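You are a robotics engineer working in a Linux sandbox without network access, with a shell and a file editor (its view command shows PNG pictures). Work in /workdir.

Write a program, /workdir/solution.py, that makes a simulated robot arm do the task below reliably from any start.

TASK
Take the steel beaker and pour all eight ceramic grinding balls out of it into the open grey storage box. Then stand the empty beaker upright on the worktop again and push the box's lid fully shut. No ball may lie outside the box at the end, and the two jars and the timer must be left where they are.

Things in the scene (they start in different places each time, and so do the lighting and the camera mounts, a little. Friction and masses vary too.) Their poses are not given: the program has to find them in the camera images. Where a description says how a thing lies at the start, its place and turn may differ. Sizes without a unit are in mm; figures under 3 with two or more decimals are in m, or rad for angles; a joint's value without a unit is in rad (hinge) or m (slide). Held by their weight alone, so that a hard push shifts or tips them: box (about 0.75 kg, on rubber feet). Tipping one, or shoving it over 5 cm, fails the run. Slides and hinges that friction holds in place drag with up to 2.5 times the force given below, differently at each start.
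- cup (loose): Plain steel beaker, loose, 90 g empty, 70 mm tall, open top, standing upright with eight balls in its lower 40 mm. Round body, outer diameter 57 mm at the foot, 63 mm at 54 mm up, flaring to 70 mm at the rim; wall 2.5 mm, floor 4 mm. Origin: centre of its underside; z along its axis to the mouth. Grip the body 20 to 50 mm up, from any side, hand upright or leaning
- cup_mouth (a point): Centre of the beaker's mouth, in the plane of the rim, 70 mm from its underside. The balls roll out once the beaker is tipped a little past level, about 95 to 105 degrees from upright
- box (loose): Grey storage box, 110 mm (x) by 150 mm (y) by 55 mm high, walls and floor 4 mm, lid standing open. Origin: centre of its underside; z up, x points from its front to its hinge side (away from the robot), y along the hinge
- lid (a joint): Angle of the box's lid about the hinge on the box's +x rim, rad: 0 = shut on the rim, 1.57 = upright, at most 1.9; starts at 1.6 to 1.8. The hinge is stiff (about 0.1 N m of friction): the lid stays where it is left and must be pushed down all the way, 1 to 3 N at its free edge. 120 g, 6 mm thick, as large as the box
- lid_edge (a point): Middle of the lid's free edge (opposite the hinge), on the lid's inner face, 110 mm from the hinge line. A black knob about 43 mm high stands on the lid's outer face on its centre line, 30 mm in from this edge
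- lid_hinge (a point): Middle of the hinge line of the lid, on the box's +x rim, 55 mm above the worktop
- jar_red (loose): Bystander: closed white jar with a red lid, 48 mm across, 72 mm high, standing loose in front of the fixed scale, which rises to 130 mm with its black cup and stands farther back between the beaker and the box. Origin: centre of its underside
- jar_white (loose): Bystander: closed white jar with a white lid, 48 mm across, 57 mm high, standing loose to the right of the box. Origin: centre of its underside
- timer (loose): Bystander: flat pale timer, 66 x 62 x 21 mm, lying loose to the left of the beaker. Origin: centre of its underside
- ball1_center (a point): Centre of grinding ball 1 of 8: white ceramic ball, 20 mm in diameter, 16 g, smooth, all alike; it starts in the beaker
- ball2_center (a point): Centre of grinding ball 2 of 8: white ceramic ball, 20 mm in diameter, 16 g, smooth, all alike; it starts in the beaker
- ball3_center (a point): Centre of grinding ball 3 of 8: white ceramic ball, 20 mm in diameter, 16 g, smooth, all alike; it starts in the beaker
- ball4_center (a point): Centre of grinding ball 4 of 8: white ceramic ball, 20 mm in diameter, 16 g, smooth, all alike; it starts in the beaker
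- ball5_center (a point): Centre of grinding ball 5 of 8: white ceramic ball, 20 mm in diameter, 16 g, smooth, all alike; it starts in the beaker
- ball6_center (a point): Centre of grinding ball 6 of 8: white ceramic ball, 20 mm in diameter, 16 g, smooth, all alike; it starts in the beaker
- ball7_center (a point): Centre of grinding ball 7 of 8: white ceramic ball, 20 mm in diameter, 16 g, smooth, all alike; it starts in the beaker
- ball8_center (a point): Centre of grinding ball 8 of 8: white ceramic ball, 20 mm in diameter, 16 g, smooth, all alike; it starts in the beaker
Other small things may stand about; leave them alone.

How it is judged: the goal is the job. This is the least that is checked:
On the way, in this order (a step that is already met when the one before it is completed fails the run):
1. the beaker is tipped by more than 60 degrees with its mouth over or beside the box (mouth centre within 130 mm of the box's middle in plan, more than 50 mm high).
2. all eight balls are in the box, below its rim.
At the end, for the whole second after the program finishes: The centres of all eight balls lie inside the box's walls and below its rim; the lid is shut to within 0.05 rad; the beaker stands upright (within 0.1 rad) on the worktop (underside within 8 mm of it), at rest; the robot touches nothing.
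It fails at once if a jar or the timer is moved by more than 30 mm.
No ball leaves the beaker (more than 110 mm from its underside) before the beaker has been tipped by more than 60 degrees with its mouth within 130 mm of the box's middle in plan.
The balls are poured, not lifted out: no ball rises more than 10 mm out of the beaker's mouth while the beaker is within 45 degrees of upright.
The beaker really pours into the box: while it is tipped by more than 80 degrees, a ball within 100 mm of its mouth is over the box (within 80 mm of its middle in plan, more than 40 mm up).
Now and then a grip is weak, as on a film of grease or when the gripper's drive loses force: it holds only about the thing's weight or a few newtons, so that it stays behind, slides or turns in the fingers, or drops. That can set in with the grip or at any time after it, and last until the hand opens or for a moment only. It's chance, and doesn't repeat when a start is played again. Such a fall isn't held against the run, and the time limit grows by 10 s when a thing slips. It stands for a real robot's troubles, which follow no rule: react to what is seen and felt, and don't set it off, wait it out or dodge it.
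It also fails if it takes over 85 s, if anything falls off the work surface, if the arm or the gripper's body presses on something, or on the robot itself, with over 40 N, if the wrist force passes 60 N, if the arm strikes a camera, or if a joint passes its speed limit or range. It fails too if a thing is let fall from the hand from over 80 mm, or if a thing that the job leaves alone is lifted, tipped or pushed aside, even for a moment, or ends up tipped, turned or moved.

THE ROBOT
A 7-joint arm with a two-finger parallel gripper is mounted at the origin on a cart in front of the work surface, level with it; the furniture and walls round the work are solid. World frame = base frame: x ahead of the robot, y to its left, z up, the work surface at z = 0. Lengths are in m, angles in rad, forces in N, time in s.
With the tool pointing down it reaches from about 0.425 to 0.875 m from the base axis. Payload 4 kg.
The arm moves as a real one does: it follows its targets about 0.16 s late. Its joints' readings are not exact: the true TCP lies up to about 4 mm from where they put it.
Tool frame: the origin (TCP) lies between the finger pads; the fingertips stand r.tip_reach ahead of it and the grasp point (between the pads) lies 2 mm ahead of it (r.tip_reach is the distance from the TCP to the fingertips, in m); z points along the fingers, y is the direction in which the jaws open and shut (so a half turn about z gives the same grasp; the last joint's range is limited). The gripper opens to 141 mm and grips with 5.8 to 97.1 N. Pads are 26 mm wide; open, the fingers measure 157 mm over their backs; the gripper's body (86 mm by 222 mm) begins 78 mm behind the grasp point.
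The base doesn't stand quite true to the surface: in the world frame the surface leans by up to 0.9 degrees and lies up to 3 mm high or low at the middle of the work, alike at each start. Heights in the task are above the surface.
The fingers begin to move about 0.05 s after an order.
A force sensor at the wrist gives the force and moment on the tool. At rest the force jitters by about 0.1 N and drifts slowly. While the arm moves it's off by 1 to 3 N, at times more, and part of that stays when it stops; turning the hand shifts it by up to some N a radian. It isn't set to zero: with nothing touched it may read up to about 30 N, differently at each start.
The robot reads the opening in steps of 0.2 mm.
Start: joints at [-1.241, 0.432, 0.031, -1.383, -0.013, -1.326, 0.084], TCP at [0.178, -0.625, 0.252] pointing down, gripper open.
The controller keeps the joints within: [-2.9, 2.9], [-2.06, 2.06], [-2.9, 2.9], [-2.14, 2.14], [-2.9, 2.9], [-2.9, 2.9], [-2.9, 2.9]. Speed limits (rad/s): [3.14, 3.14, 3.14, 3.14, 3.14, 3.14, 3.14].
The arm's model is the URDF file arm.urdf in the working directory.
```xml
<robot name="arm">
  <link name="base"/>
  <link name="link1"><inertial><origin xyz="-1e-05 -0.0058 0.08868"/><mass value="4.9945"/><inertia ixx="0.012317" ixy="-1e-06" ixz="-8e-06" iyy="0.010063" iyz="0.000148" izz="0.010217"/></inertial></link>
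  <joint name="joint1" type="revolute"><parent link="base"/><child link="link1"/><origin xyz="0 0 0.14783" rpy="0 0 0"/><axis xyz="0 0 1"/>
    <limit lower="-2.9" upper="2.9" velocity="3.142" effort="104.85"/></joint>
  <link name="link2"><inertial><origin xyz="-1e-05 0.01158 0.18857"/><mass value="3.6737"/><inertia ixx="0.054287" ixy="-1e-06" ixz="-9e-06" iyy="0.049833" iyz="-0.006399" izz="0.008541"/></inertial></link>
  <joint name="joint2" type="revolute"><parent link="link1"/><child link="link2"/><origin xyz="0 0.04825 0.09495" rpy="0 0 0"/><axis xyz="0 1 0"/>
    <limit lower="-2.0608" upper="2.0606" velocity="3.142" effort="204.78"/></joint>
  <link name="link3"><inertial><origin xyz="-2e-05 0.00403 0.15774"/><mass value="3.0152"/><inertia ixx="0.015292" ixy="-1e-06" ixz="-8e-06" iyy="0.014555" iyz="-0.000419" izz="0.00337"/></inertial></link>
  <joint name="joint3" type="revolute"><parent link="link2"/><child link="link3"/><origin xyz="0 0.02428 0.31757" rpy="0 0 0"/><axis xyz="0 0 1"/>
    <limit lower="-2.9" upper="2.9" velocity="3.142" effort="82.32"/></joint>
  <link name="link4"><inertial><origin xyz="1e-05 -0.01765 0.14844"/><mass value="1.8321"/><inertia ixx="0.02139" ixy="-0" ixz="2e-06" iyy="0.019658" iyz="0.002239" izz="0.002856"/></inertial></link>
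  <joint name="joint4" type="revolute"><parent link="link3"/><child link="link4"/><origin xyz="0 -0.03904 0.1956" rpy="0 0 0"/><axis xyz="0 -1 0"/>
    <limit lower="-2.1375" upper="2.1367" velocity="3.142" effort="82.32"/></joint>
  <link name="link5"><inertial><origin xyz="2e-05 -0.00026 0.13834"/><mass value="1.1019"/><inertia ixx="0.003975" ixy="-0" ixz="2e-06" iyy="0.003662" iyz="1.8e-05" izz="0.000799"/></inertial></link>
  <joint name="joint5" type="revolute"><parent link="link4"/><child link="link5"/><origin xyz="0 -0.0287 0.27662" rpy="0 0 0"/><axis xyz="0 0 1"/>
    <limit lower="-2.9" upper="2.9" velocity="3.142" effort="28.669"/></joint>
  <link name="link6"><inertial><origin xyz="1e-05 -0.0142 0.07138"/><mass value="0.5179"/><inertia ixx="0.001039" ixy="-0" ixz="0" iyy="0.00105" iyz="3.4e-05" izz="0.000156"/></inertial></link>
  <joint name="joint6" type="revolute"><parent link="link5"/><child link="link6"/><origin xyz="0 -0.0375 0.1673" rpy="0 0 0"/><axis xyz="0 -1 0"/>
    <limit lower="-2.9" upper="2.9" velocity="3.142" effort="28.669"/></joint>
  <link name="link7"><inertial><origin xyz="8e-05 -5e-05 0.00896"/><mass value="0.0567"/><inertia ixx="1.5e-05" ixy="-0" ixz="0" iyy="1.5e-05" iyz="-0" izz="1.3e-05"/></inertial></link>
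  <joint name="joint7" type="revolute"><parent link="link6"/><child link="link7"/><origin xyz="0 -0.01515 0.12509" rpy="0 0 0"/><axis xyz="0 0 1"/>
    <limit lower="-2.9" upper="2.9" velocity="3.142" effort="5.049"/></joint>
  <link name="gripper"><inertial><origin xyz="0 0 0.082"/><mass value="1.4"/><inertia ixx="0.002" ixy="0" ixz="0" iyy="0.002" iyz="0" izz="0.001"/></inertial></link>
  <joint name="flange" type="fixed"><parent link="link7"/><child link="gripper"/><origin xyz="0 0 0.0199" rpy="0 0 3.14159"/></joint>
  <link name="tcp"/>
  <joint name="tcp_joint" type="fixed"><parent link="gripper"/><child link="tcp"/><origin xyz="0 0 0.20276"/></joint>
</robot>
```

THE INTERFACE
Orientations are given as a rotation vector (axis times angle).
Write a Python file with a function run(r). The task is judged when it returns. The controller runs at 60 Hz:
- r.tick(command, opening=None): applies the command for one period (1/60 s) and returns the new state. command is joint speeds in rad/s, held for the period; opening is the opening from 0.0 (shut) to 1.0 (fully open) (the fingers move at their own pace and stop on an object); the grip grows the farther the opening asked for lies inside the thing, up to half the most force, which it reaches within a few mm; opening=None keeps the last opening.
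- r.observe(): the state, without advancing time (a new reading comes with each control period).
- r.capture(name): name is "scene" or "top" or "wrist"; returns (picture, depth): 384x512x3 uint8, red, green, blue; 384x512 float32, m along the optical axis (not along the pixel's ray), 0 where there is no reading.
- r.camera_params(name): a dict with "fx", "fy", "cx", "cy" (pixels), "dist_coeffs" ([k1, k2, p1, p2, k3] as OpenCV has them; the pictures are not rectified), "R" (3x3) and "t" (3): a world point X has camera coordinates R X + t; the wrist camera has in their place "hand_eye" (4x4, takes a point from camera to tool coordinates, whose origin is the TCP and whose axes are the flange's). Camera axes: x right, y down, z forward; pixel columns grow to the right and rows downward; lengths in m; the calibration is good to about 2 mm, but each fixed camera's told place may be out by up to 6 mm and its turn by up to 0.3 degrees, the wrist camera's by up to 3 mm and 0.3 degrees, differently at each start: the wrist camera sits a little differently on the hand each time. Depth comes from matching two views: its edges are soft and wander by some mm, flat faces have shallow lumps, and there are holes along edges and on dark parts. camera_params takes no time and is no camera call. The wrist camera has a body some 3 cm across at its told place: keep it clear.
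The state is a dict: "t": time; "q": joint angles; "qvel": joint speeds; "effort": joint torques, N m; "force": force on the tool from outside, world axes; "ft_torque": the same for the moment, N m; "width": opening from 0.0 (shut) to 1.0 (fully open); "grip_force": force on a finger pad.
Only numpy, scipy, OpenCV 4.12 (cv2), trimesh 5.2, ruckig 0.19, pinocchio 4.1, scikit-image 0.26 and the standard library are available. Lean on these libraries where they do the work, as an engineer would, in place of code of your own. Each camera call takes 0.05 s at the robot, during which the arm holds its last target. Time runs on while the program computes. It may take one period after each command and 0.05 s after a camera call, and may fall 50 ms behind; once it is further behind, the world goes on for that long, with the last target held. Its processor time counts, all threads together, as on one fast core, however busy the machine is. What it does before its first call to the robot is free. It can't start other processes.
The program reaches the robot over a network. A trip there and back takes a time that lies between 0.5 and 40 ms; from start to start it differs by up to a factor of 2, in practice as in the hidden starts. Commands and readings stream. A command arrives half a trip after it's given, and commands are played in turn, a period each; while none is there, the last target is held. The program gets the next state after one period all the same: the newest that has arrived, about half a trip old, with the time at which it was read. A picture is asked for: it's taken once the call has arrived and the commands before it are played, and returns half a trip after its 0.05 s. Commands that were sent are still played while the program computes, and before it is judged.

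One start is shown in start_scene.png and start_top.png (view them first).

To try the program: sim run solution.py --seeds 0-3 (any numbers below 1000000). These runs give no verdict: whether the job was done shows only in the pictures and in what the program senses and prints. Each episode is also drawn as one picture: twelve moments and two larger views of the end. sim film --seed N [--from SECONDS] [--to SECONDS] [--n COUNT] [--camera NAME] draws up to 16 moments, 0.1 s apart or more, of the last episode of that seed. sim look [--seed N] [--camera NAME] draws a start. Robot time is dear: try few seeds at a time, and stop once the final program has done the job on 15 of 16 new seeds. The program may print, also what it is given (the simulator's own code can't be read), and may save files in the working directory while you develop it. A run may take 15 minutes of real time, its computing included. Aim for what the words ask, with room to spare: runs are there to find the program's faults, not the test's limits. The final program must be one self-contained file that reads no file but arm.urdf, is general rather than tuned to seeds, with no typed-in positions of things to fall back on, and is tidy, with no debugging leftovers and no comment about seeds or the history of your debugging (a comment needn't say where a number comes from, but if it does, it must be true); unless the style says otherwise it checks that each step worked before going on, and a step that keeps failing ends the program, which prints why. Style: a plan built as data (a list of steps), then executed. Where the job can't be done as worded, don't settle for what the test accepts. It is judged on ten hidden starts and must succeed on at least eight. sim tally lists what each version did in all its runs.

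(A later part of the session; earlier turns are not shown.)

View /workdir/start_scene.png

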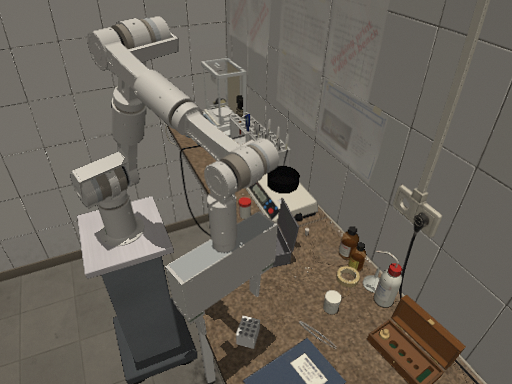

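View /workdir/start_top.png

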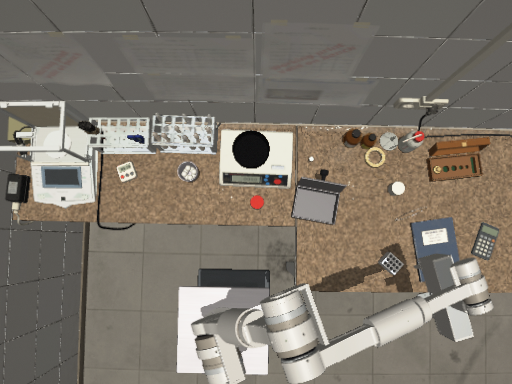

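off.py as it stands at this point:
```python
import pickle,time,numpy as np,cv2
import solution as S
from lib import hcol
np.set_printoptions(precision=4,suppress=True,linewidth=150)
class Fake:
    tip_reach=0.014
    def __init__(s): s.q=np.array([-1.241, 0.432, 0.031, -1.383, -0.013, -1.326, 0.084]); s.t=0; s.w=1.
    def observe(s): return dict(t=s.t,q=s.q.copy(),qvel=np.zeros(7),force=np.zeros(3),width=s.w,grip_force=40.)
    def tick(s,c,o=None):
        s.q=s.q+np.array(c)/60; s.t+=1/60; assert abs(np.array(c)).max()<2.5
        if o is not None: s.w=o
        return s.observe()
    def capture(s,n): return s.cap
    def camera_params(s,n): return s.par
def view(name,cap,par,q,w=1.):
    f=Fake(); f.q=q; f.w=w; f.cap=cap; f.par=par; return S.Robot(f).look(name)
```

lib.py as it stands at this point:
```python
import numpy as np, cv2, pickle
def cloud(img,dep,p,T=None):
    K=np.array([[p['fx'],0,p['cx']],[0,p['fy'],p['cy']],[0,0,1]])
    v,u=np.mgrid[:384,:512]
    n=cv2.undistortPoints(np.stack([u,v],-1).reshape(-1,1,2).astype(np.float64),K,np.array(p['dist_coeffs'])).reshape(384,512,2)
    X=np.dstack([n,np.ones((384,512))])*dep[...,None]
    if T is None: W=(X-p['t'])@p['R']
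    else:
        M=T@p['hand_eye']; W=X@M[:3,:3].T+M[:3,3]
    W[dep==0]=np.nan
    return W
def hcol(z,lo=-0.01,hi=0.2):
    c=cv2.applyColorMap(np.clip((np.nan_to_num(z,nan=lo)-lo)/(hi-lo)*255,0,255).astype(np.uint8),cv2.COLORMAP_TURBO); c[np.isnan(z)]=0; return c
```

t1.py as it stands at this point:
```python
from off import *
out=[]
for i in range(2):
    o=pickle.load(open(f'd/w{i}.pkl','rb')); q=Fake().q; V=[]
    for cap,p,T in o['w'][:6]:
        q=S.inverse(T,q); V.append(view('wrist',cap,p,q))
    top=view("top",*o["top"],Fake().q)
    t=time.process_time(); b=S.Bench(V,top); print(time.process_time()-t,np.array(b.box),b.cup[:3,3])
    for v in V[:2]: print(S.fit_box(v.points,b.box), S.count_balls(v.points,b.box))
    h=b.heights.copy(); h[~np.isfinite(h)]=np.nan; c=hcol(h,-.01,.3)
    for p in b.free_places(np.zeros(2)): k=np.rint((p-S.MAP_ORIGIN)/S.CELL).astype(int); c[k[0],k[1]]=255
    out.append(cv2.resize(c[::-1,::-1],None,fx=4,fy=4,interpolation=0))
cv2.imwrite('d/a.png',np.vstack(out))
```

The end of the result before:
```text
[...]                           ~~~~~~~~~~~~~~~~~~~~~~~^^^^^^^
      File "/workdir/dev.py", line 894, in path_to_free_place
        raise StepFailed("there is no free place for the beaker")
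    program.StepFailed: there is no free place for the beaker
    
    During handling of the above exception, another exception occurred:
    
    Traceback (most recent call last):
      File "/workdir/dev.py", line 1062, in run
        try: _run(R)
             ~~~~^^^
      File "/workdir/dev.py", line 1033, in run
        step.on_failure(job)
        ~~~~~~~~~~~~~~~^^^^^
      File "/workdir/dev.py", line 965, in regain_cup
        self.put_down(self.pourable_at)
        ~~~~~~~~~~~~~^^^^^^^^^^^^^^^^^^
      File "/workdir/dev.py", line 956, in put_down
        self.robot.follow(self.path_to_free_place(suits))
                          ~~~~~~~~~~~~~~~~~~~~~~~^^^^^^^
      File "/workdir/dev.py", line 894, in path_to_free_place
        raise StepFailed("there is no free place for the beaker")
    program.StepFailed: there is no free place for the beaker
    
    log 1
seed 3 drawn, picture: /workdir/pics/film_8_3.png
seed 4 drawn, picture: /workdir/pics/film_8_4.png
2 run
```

```bash
cd /workdir; export OPENBLAS_NUM_THREADS=1; wc -l solution.py; cat > lg.py <<'E'
from off import *
import sys
log,caps=pickle.load(open(f'd/r{sys.argv[1]}.pkl','rb')); a,b=map(float,sys.argv[2:4]); st=int(sys.argv[4]) if len(sys.argv)>4 else 3
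for c,op,s in [l for l in log if a<=l[2]['t']<=b][::st]:
    T=S.forward(s['q']); print('%.2f'%s['t'],(T[:3,3]*1000).round(1),'op',op and round(op*141,1),'w %.1f g %.1f'%(s['width']*141,s['grip_force']),s['force'].round(1),s['ft_torque'].round(2))
E
cat > sh.py <<'E'
from off import *
import sys
from lib import cloud
log,caps=pickle.load(open(f'd/r{sys.argv[1]}.pkl','rb')); idx=list(map(int,sys.argv[2:])); a=[];b=[]
print([(i,round(c[3]['t'],1)) for i,c in enumerate(caps)])
for i in idx:
    n,(im,d),p,s=caps[i]; a.append(im[...,::-1]); b.append(hcol(np.where(d>0,d,np.nan),.1,.4))
cv2.imwrite('d/a.png',np.vstack([np.hstack(a),np.hstack(b)]))
E
python lg.py 0 11.2 13 3; python lg.py 1 10.9 13 4; python sh.py 1 6 7 9 10
```

View /workdir/d/a.png

View /workdir/pics/film_8_4.png

```text
1034 solution.py
11.21 [427.9 168.6  45.9] op 90.0 w 89.9 g 0.0 [2.9 0.1 0.3] [ 1.06 -0.02  0.04]
11.26 [427.8 164.3  42.4] op 90.0 w 89.9 g 0.0 [ 2.3 -0.2 -0.8] [ 1.07 -0.01  0.02]
11.31 [427.8 160.5  39.3] op 90.0 w 89.9 g 0.0 [ 2.5 -0.2 -1.3] [ 1.08 -0.01  0.02]
11.36 [427.9 157.1  36.9] op 90.0 w 89.9 g 0.0 [ 2.2 -0.1 -0.1] [ 1.07 -0.01  0.02]
11.41 [428.2 154.4  35.3] op 90.0 w 89.9 g 0.0 [ 2.4 -0.1 -0.7] [ 1.07 -0.01  0.02]
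11.46 [428.7 152.1  34.4] op 90.0 w 89.9 g 0.0 [ 2.1 -1.  -1.3] [ 1.09 -0.03  0.03]
11.51 [428.7 151.8  33.9] op 90.0 w 89.9 g 0.0 [ 2.3 -0.3 -0.6] [ 1.04 -0.01  0.03]
11.56 [428.3 152.6  33.5] op 90.0 w 89.9 g 0.0 [ 2.3 -0.1 -0.4] [ 1.07 -0.02  0.04]
11.61 [428.1 153.5  33.4] op 90.0 w 89.9 g 0.0 [ 2.5 -0.1 -0.4] [ 1.06 -0.01  0.03]
11.66 [427.7 154.3  33.3] op 90.0 w 89.9 g 0.0 [ 2.6 -0.4 -0.1] [ 1.06 -0.    0.02]
11.71 [427.4 155.3  33.2] op 90.0 w 89.9 g 0.0 [1.9 0.5 0.3] [1.05 0.02 0.01]
11.76 [427.4 155.4  33.1] op 90.0 w 89.9 g 0.0 [ 2.6 -0.1 -0.6] [ 1.09 -0.03  0.04]
11.81 [427.5 155.   33.1] op 90.0 w 89.9 g 0.0 [ 2.1 -0.3 -0.4] [ 1.06 -0.01  0.03]
11.86 [427.5 154.9  33.1] op 57.0 w 89.9 g 0.0 [ 2.4 -0.5 -0.5] [ 1.06 -0.01  0.03]
11.91 [427.4 154.9  33.1] op 57.0 w 88.4 g 0.0 [ 2.5 -0.3 -0.5] [ 1.07 -0.02  0.04]
11.96 [427.4 155.   33.1] op 57.0 w 83.2 g 0.0 [ 2.4 -0.1 -0.4] [ 1.05 -0.01  0.03]
12.01 [427.3 155.1  33.1] op 57.0 w 76.7 g 0.0 [ 2.4 -0.3 -0.5] [ 1.06 -0.01  0.02]
12.06 [427.3 155.3  33.1] op 57.0 w 70.0 g 0.0 [ 2.1  0.1 -0.3] [ 1.1  -0.01  0.01]
12.11 [427.5 155.1  33.1] op 57.0 w 62.9 g 0.4 [ 4.2 -0.4 -0.5] [ 1.1  -0.2   0.25]
12.16 [427.5 154.9  33.1] op 57.0 w 60.9 g 48.4 [ 2.4 -0.1 -0.2] [1.06 0.   0.02]
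12.21 [427.5 154.9  33.1] op 57.0 w 60.9 g 48.4 [1.9 0.6 0.3] [ 1.08  0.06 -0.04]
12.38 [427.6 154.4  32.6] op 57.0 w 60.0 g 48.5 [ 2.2 -0.1 -3.2] [1.54 0.01 0.01]
12.43 [427.7 154.2  32.6] op 57.0 w 60.0 g 48.5 [ 2.1 -0.2 -2.4] [ 1.46  0.01 -0.01]
12.48 [427.8 154.1  32.6] op 57.0 w 60.0 g 48.5 [ 2.4 -0.2 -2.3] [ 1.45 -0.01  0.02]
12.53 [427.7 154.1  32.6] op 57.0 w 60.0 g 48.5 [ 2.4 -0.3 -2.6] [ 1.46 -0.01  0.03]
12.58 [427.7 154.2  32.6] op 57.0 w 60.0 g 48.5 [ 2.3 -0.2 -2.5] [ 1.43 -0.    0.01]
12.63 [427.7 154.2  32.6] op 57.0 w 60.0 g 48.5 [ 2.5 -0.1 -2.3] [ 1.43 -0.    0.02]
12.68 [427.7 154.1  32.6] op 57.0 w 60.0 g 48.5 [ 2.5 -0.3 -2.5] [ 1.44 -0.02  0.03]
12.73 [427.7 154.2  32.6] op 57.0 w 60.0 g 48.5 [ 2.4 -0.2 -2.4] [ 1.44 -0.01  0.02]
12.78 [427.7 154.2  32.6] op 57.0 w 60.0 g 48.5 [ 2.4 -0.3 -2.4] [ 1.43 -0.    0.03]
10.90 [420.8 273.8  31.3] op 90.0 w 89.9 g 0.0 [-7.1  0.4 -2. ] [ 1.1   0.16 -0.14]
10.97 [421.4 271.2  29.9] op 90.0 w 89.9 g 0.0 [-5.8  0.4 -1.7] [ 1.1   0.15 -0.13]
11.03 [422.2 269.3  29.2] op 90.0 w 89.9 g 0.0 [-5.5 -0.2 -1.9] [ 1.1   0.11 -0.08]
11.10 [421.9 269.7  28.9] op 90.0 w 89.9 g 0.0 [-6.7  1.1 -2.1] [ 1.16  0.18 -0.15]
11.17 [421.2 270.6  28.8] op 90.0 w 89.9 g 0.0 [-6.   0.1 -1.3] [ 1.08  0.13 -0.1 ]
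11.23 [420.5 271.6  28.7] op 90.0 w 89.9 g 0.0 [-6.5  0.4 -1.5] [ 1.1   0.15 -0.12]
11.30 [419.7 272.8  28.6] op 90.0 w 89.9 g 0.0 [-6.7  0.6 -1.4] [ 1.08  0.16 -0.12]
11.37 [419.7 272.7  28.6] op 90.0 w 89.9 g 0.0 [-7.   0.6 -1.8] [ 1.12  0.16 -0.14]
11.43 [420.  272.3  28.6] op 90.0 w 89.9 g 0.0 [-6.3  0.4 -1.7] [ 1.09  0.14 -0.11]
11.50 [420.  272.1  28.6] op 57.0 w 89.9 g 0.0 [-6.3  0.6 -1.7] [ 1.09  0.16 -0.12]
11.57 [420.  272.1  28.6] op 57.0 w 86.9 g 0.0 [-6.5  0.5 -1.7] [ 1.1   0.15 -0.11]
11.63 [419.8 272.2  28.4] op 57.0 w 79.1 g 0.0 [-6.4  0.5 -2. ] [ 1.1   0.16 -0.11]
11.70 [419.6 272.5  28.3] op 57.0 w 70.0 g 0.0 [-6.2  0.7 -2. ] [ 1.11  0.14 -0.11]
11.77 [419.8 272.4  28.2] op 57.0 w 61.1 g 0.2 [-5.7  0.7 -1.5] [ 1.1   0.1  -0.05]
11.83 [419.9 272.1  28.3] op 57.0 w 59.4 g 48.2 [-6.6  0.9 -0.4] [ 0.94  0.24 -0.2 ]
11.95 [420.  271.8  28.3] op 57.0 w 59.4 g 48.3 [-6.5  1.  -0.4] [ 0.97  0.19 -0.17]
12.08 [420.2 271.5  28.3] op 57.0 w 59.4 g 48.3 [-6.3  1.1 -0.6] [ 0.97  0.2  -0.17]
12.15 [420.3 271.4  28.3] op 57.0 w 59.4 g 48.3 [-6.4  1.  -0.6] [ 0.98  0.2  -0.17]
12.22 [420.3 271.4  28.3] op 57.0 w 59.4 g 48.3 [-6.3  1.3 -0.6] [ 0.98  0.2  -0.18]
12.28 [420.3 271.3  28.3] op 57.0 w 59.4 g 48.3 [-6.4  1.2 -0.6] [ 0.99  0.2  -0.18]
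12.35 [420.3 271.3  28.3] op 57.0 w 59.4 g 48.3 [-5.4  0.7 -4.3] [ 1.51  0.11 -0.08]
12.42 [420.1 270.9  30.9] op 57.0 w 59.4 g 48.3 [-6.6  0.4 -5. ] [ 1.56  0.15 -0.12]
12.48 [420.1 270.5  35.9] op 57.0 w 59.4 g 48.3 [-6.5  0.2 -4.2] [ 1.43  0.15 -0.11]
12.55 [419.9 270.4  40.4] op 57.0 w 59.4 g 48.3 [-6.   0.3 -3.8] [ 1.42  0.14 -0.13]
12.62 [419.9 270.3  43.8] op 57.0 w 59.4 g 48.3 [-6.3  0.7 -3.2] [ 1.4   0.15 -0.11]
12.68 [419.8 270.4  45.7] op 57.0 w 59.4 g 48.3 [-5.8  0.6 -3.5] [ 1.42  0.15 -0.11]
12.75 [419.8 270.3  46.7] op 57.0 w 59.4 g 48.3 [-6.7  0.3 -3.4] [ 1.44  0.15 -0.12]
12.82 [419.7 270.3  47.2] op 57.0 w 59.4 g 48.3 [-6.2  0.4 -3.6] [ 1.44  0.15 -0.12]
12.94 [419.7 270.3  47.6] op 57.0 w 59.4 g 48.3 [-6.6  0.  -3.9] [ 1.45  0.15 -0.12]
[(0, 0.0), (1, 1.8), (2, 3.6), (3, 4.8), (4, 6.2), (5, 7.6), (6, 9.8), (7, 11.9), (8, 12.9), (9, 16.9), (10, 22.7), (11, 25.6), (12, 25.6)]
```

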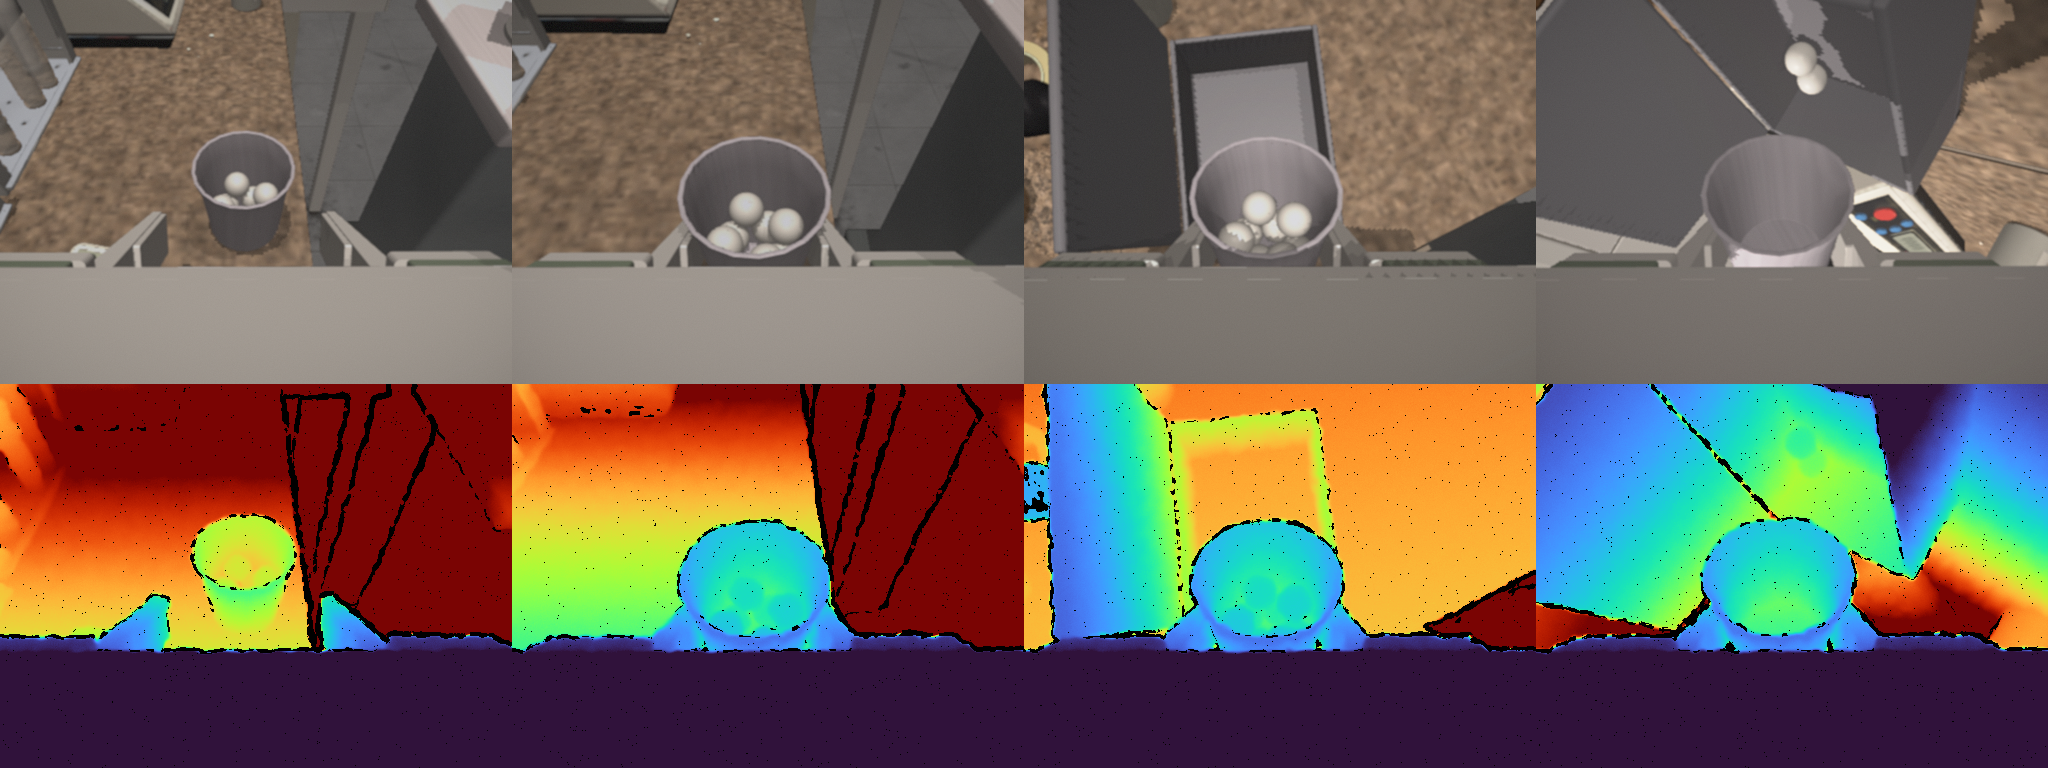

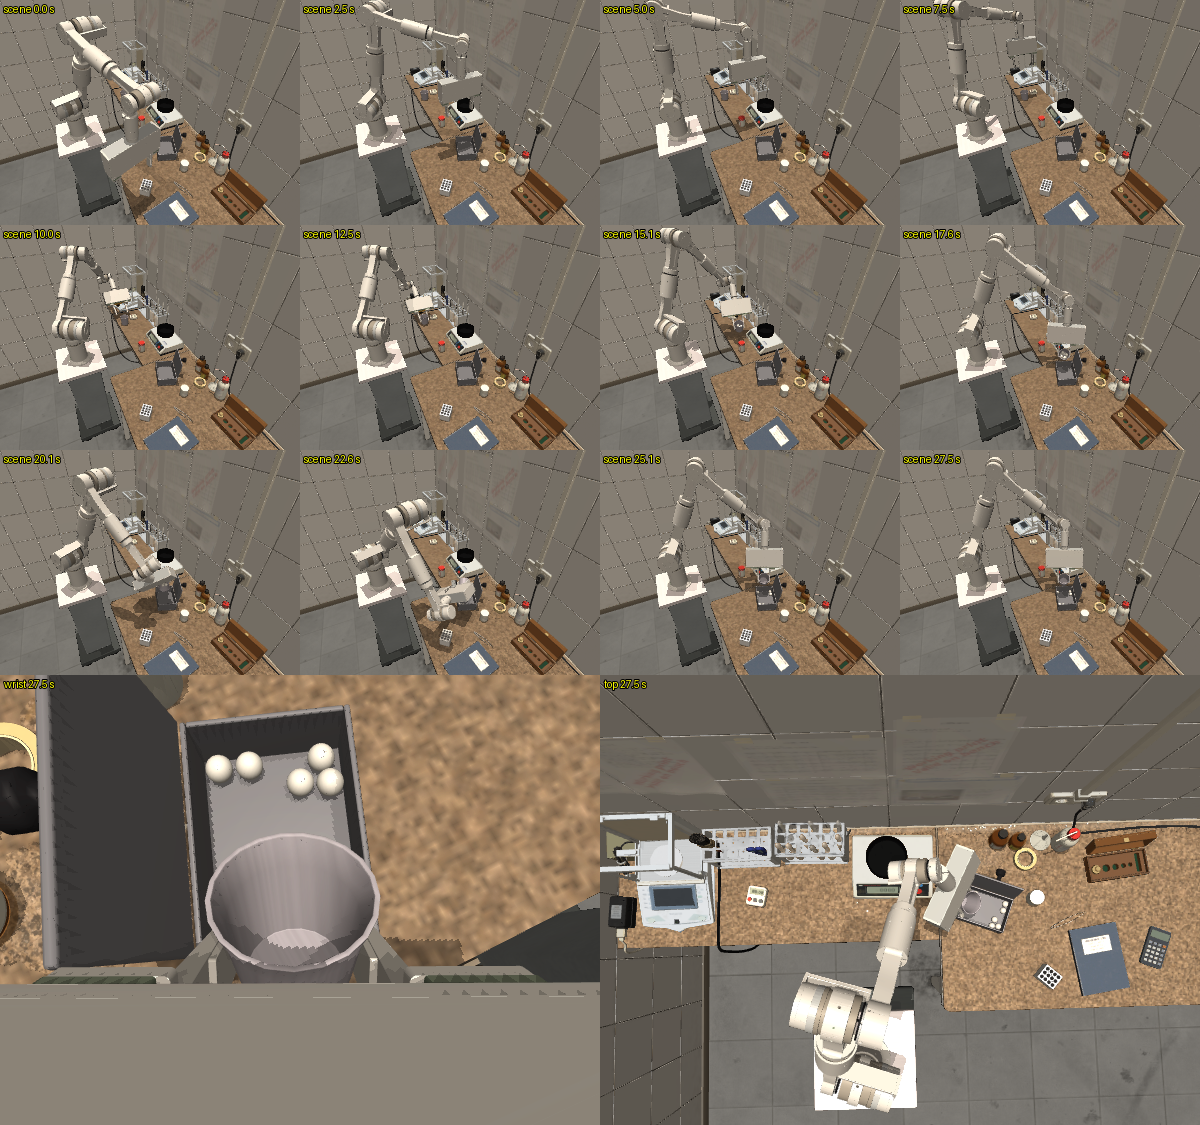

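```bash
cd /workdir; export OPENBLAS_NUM_THREADS=1; cat >> off.py <<'E'
def load(i):
    log,caps=pickle.load(open(f'd/r{i}.pkl','rb'))
    return log,caps,[view(n,c,p,s['q'],s['width']) for n,c,p,s in caps]
E
cat > t1.py <<'E'
from off import *
log,caps,V=load(1); b=S.Bench(V[1:6],V[0])
h=b.heights.copy(); h[~np.isfinite(h)]=np.nan; c=hcol(h,-.01,.03)
out=[cv2.resize(c[::-1,::-1],None,fx=4,fy=4,interpolation=0)]; print(b.room.max(),b.plane)
I=np.zeros((800,1680,3),np.uint8)
for n,(k,g) in enumerate(((6,b.cup),(7,b.cup),(11,None))):
    v=V[k]
    if g is None: g=v.tool@held
    P=v.points[v.flat]; P=P[np.linalg.norm(P-S.to_parent(g,np.array([0,0,.035])),axis=1)<.065]
    cup,_=S.fit_cup(P[P[:,2]>.006],v.eye,[g]); held=np.linalg.inv(v.tool)@cup
    p=S.to_local(cup,P); r=np.hypot(p[:,0],p[:,1]); y=(700-p[:,2]*8000).astype(int); x=(n*550+r*8000).astype(int); ok=(y>0)&(y<800); I[y[ok],x[ok]]=255
    for w in (0,.0025): cv2.polylines(I,[np.c_[n*550+(S.CUP_PROFILE[:,0]-w)*8000,700-S.CUP_PROFILE[:,1]*8000].astype(np.int32)],False,(0,0,255))
cv2.imwrite('d/a.png',np.vstack(out+[I]))
E
python t1.py
```

View /workdir/d/a.png

```text
0.1240644993541666 [-0.0082 -0.0001 -0.0005]
```

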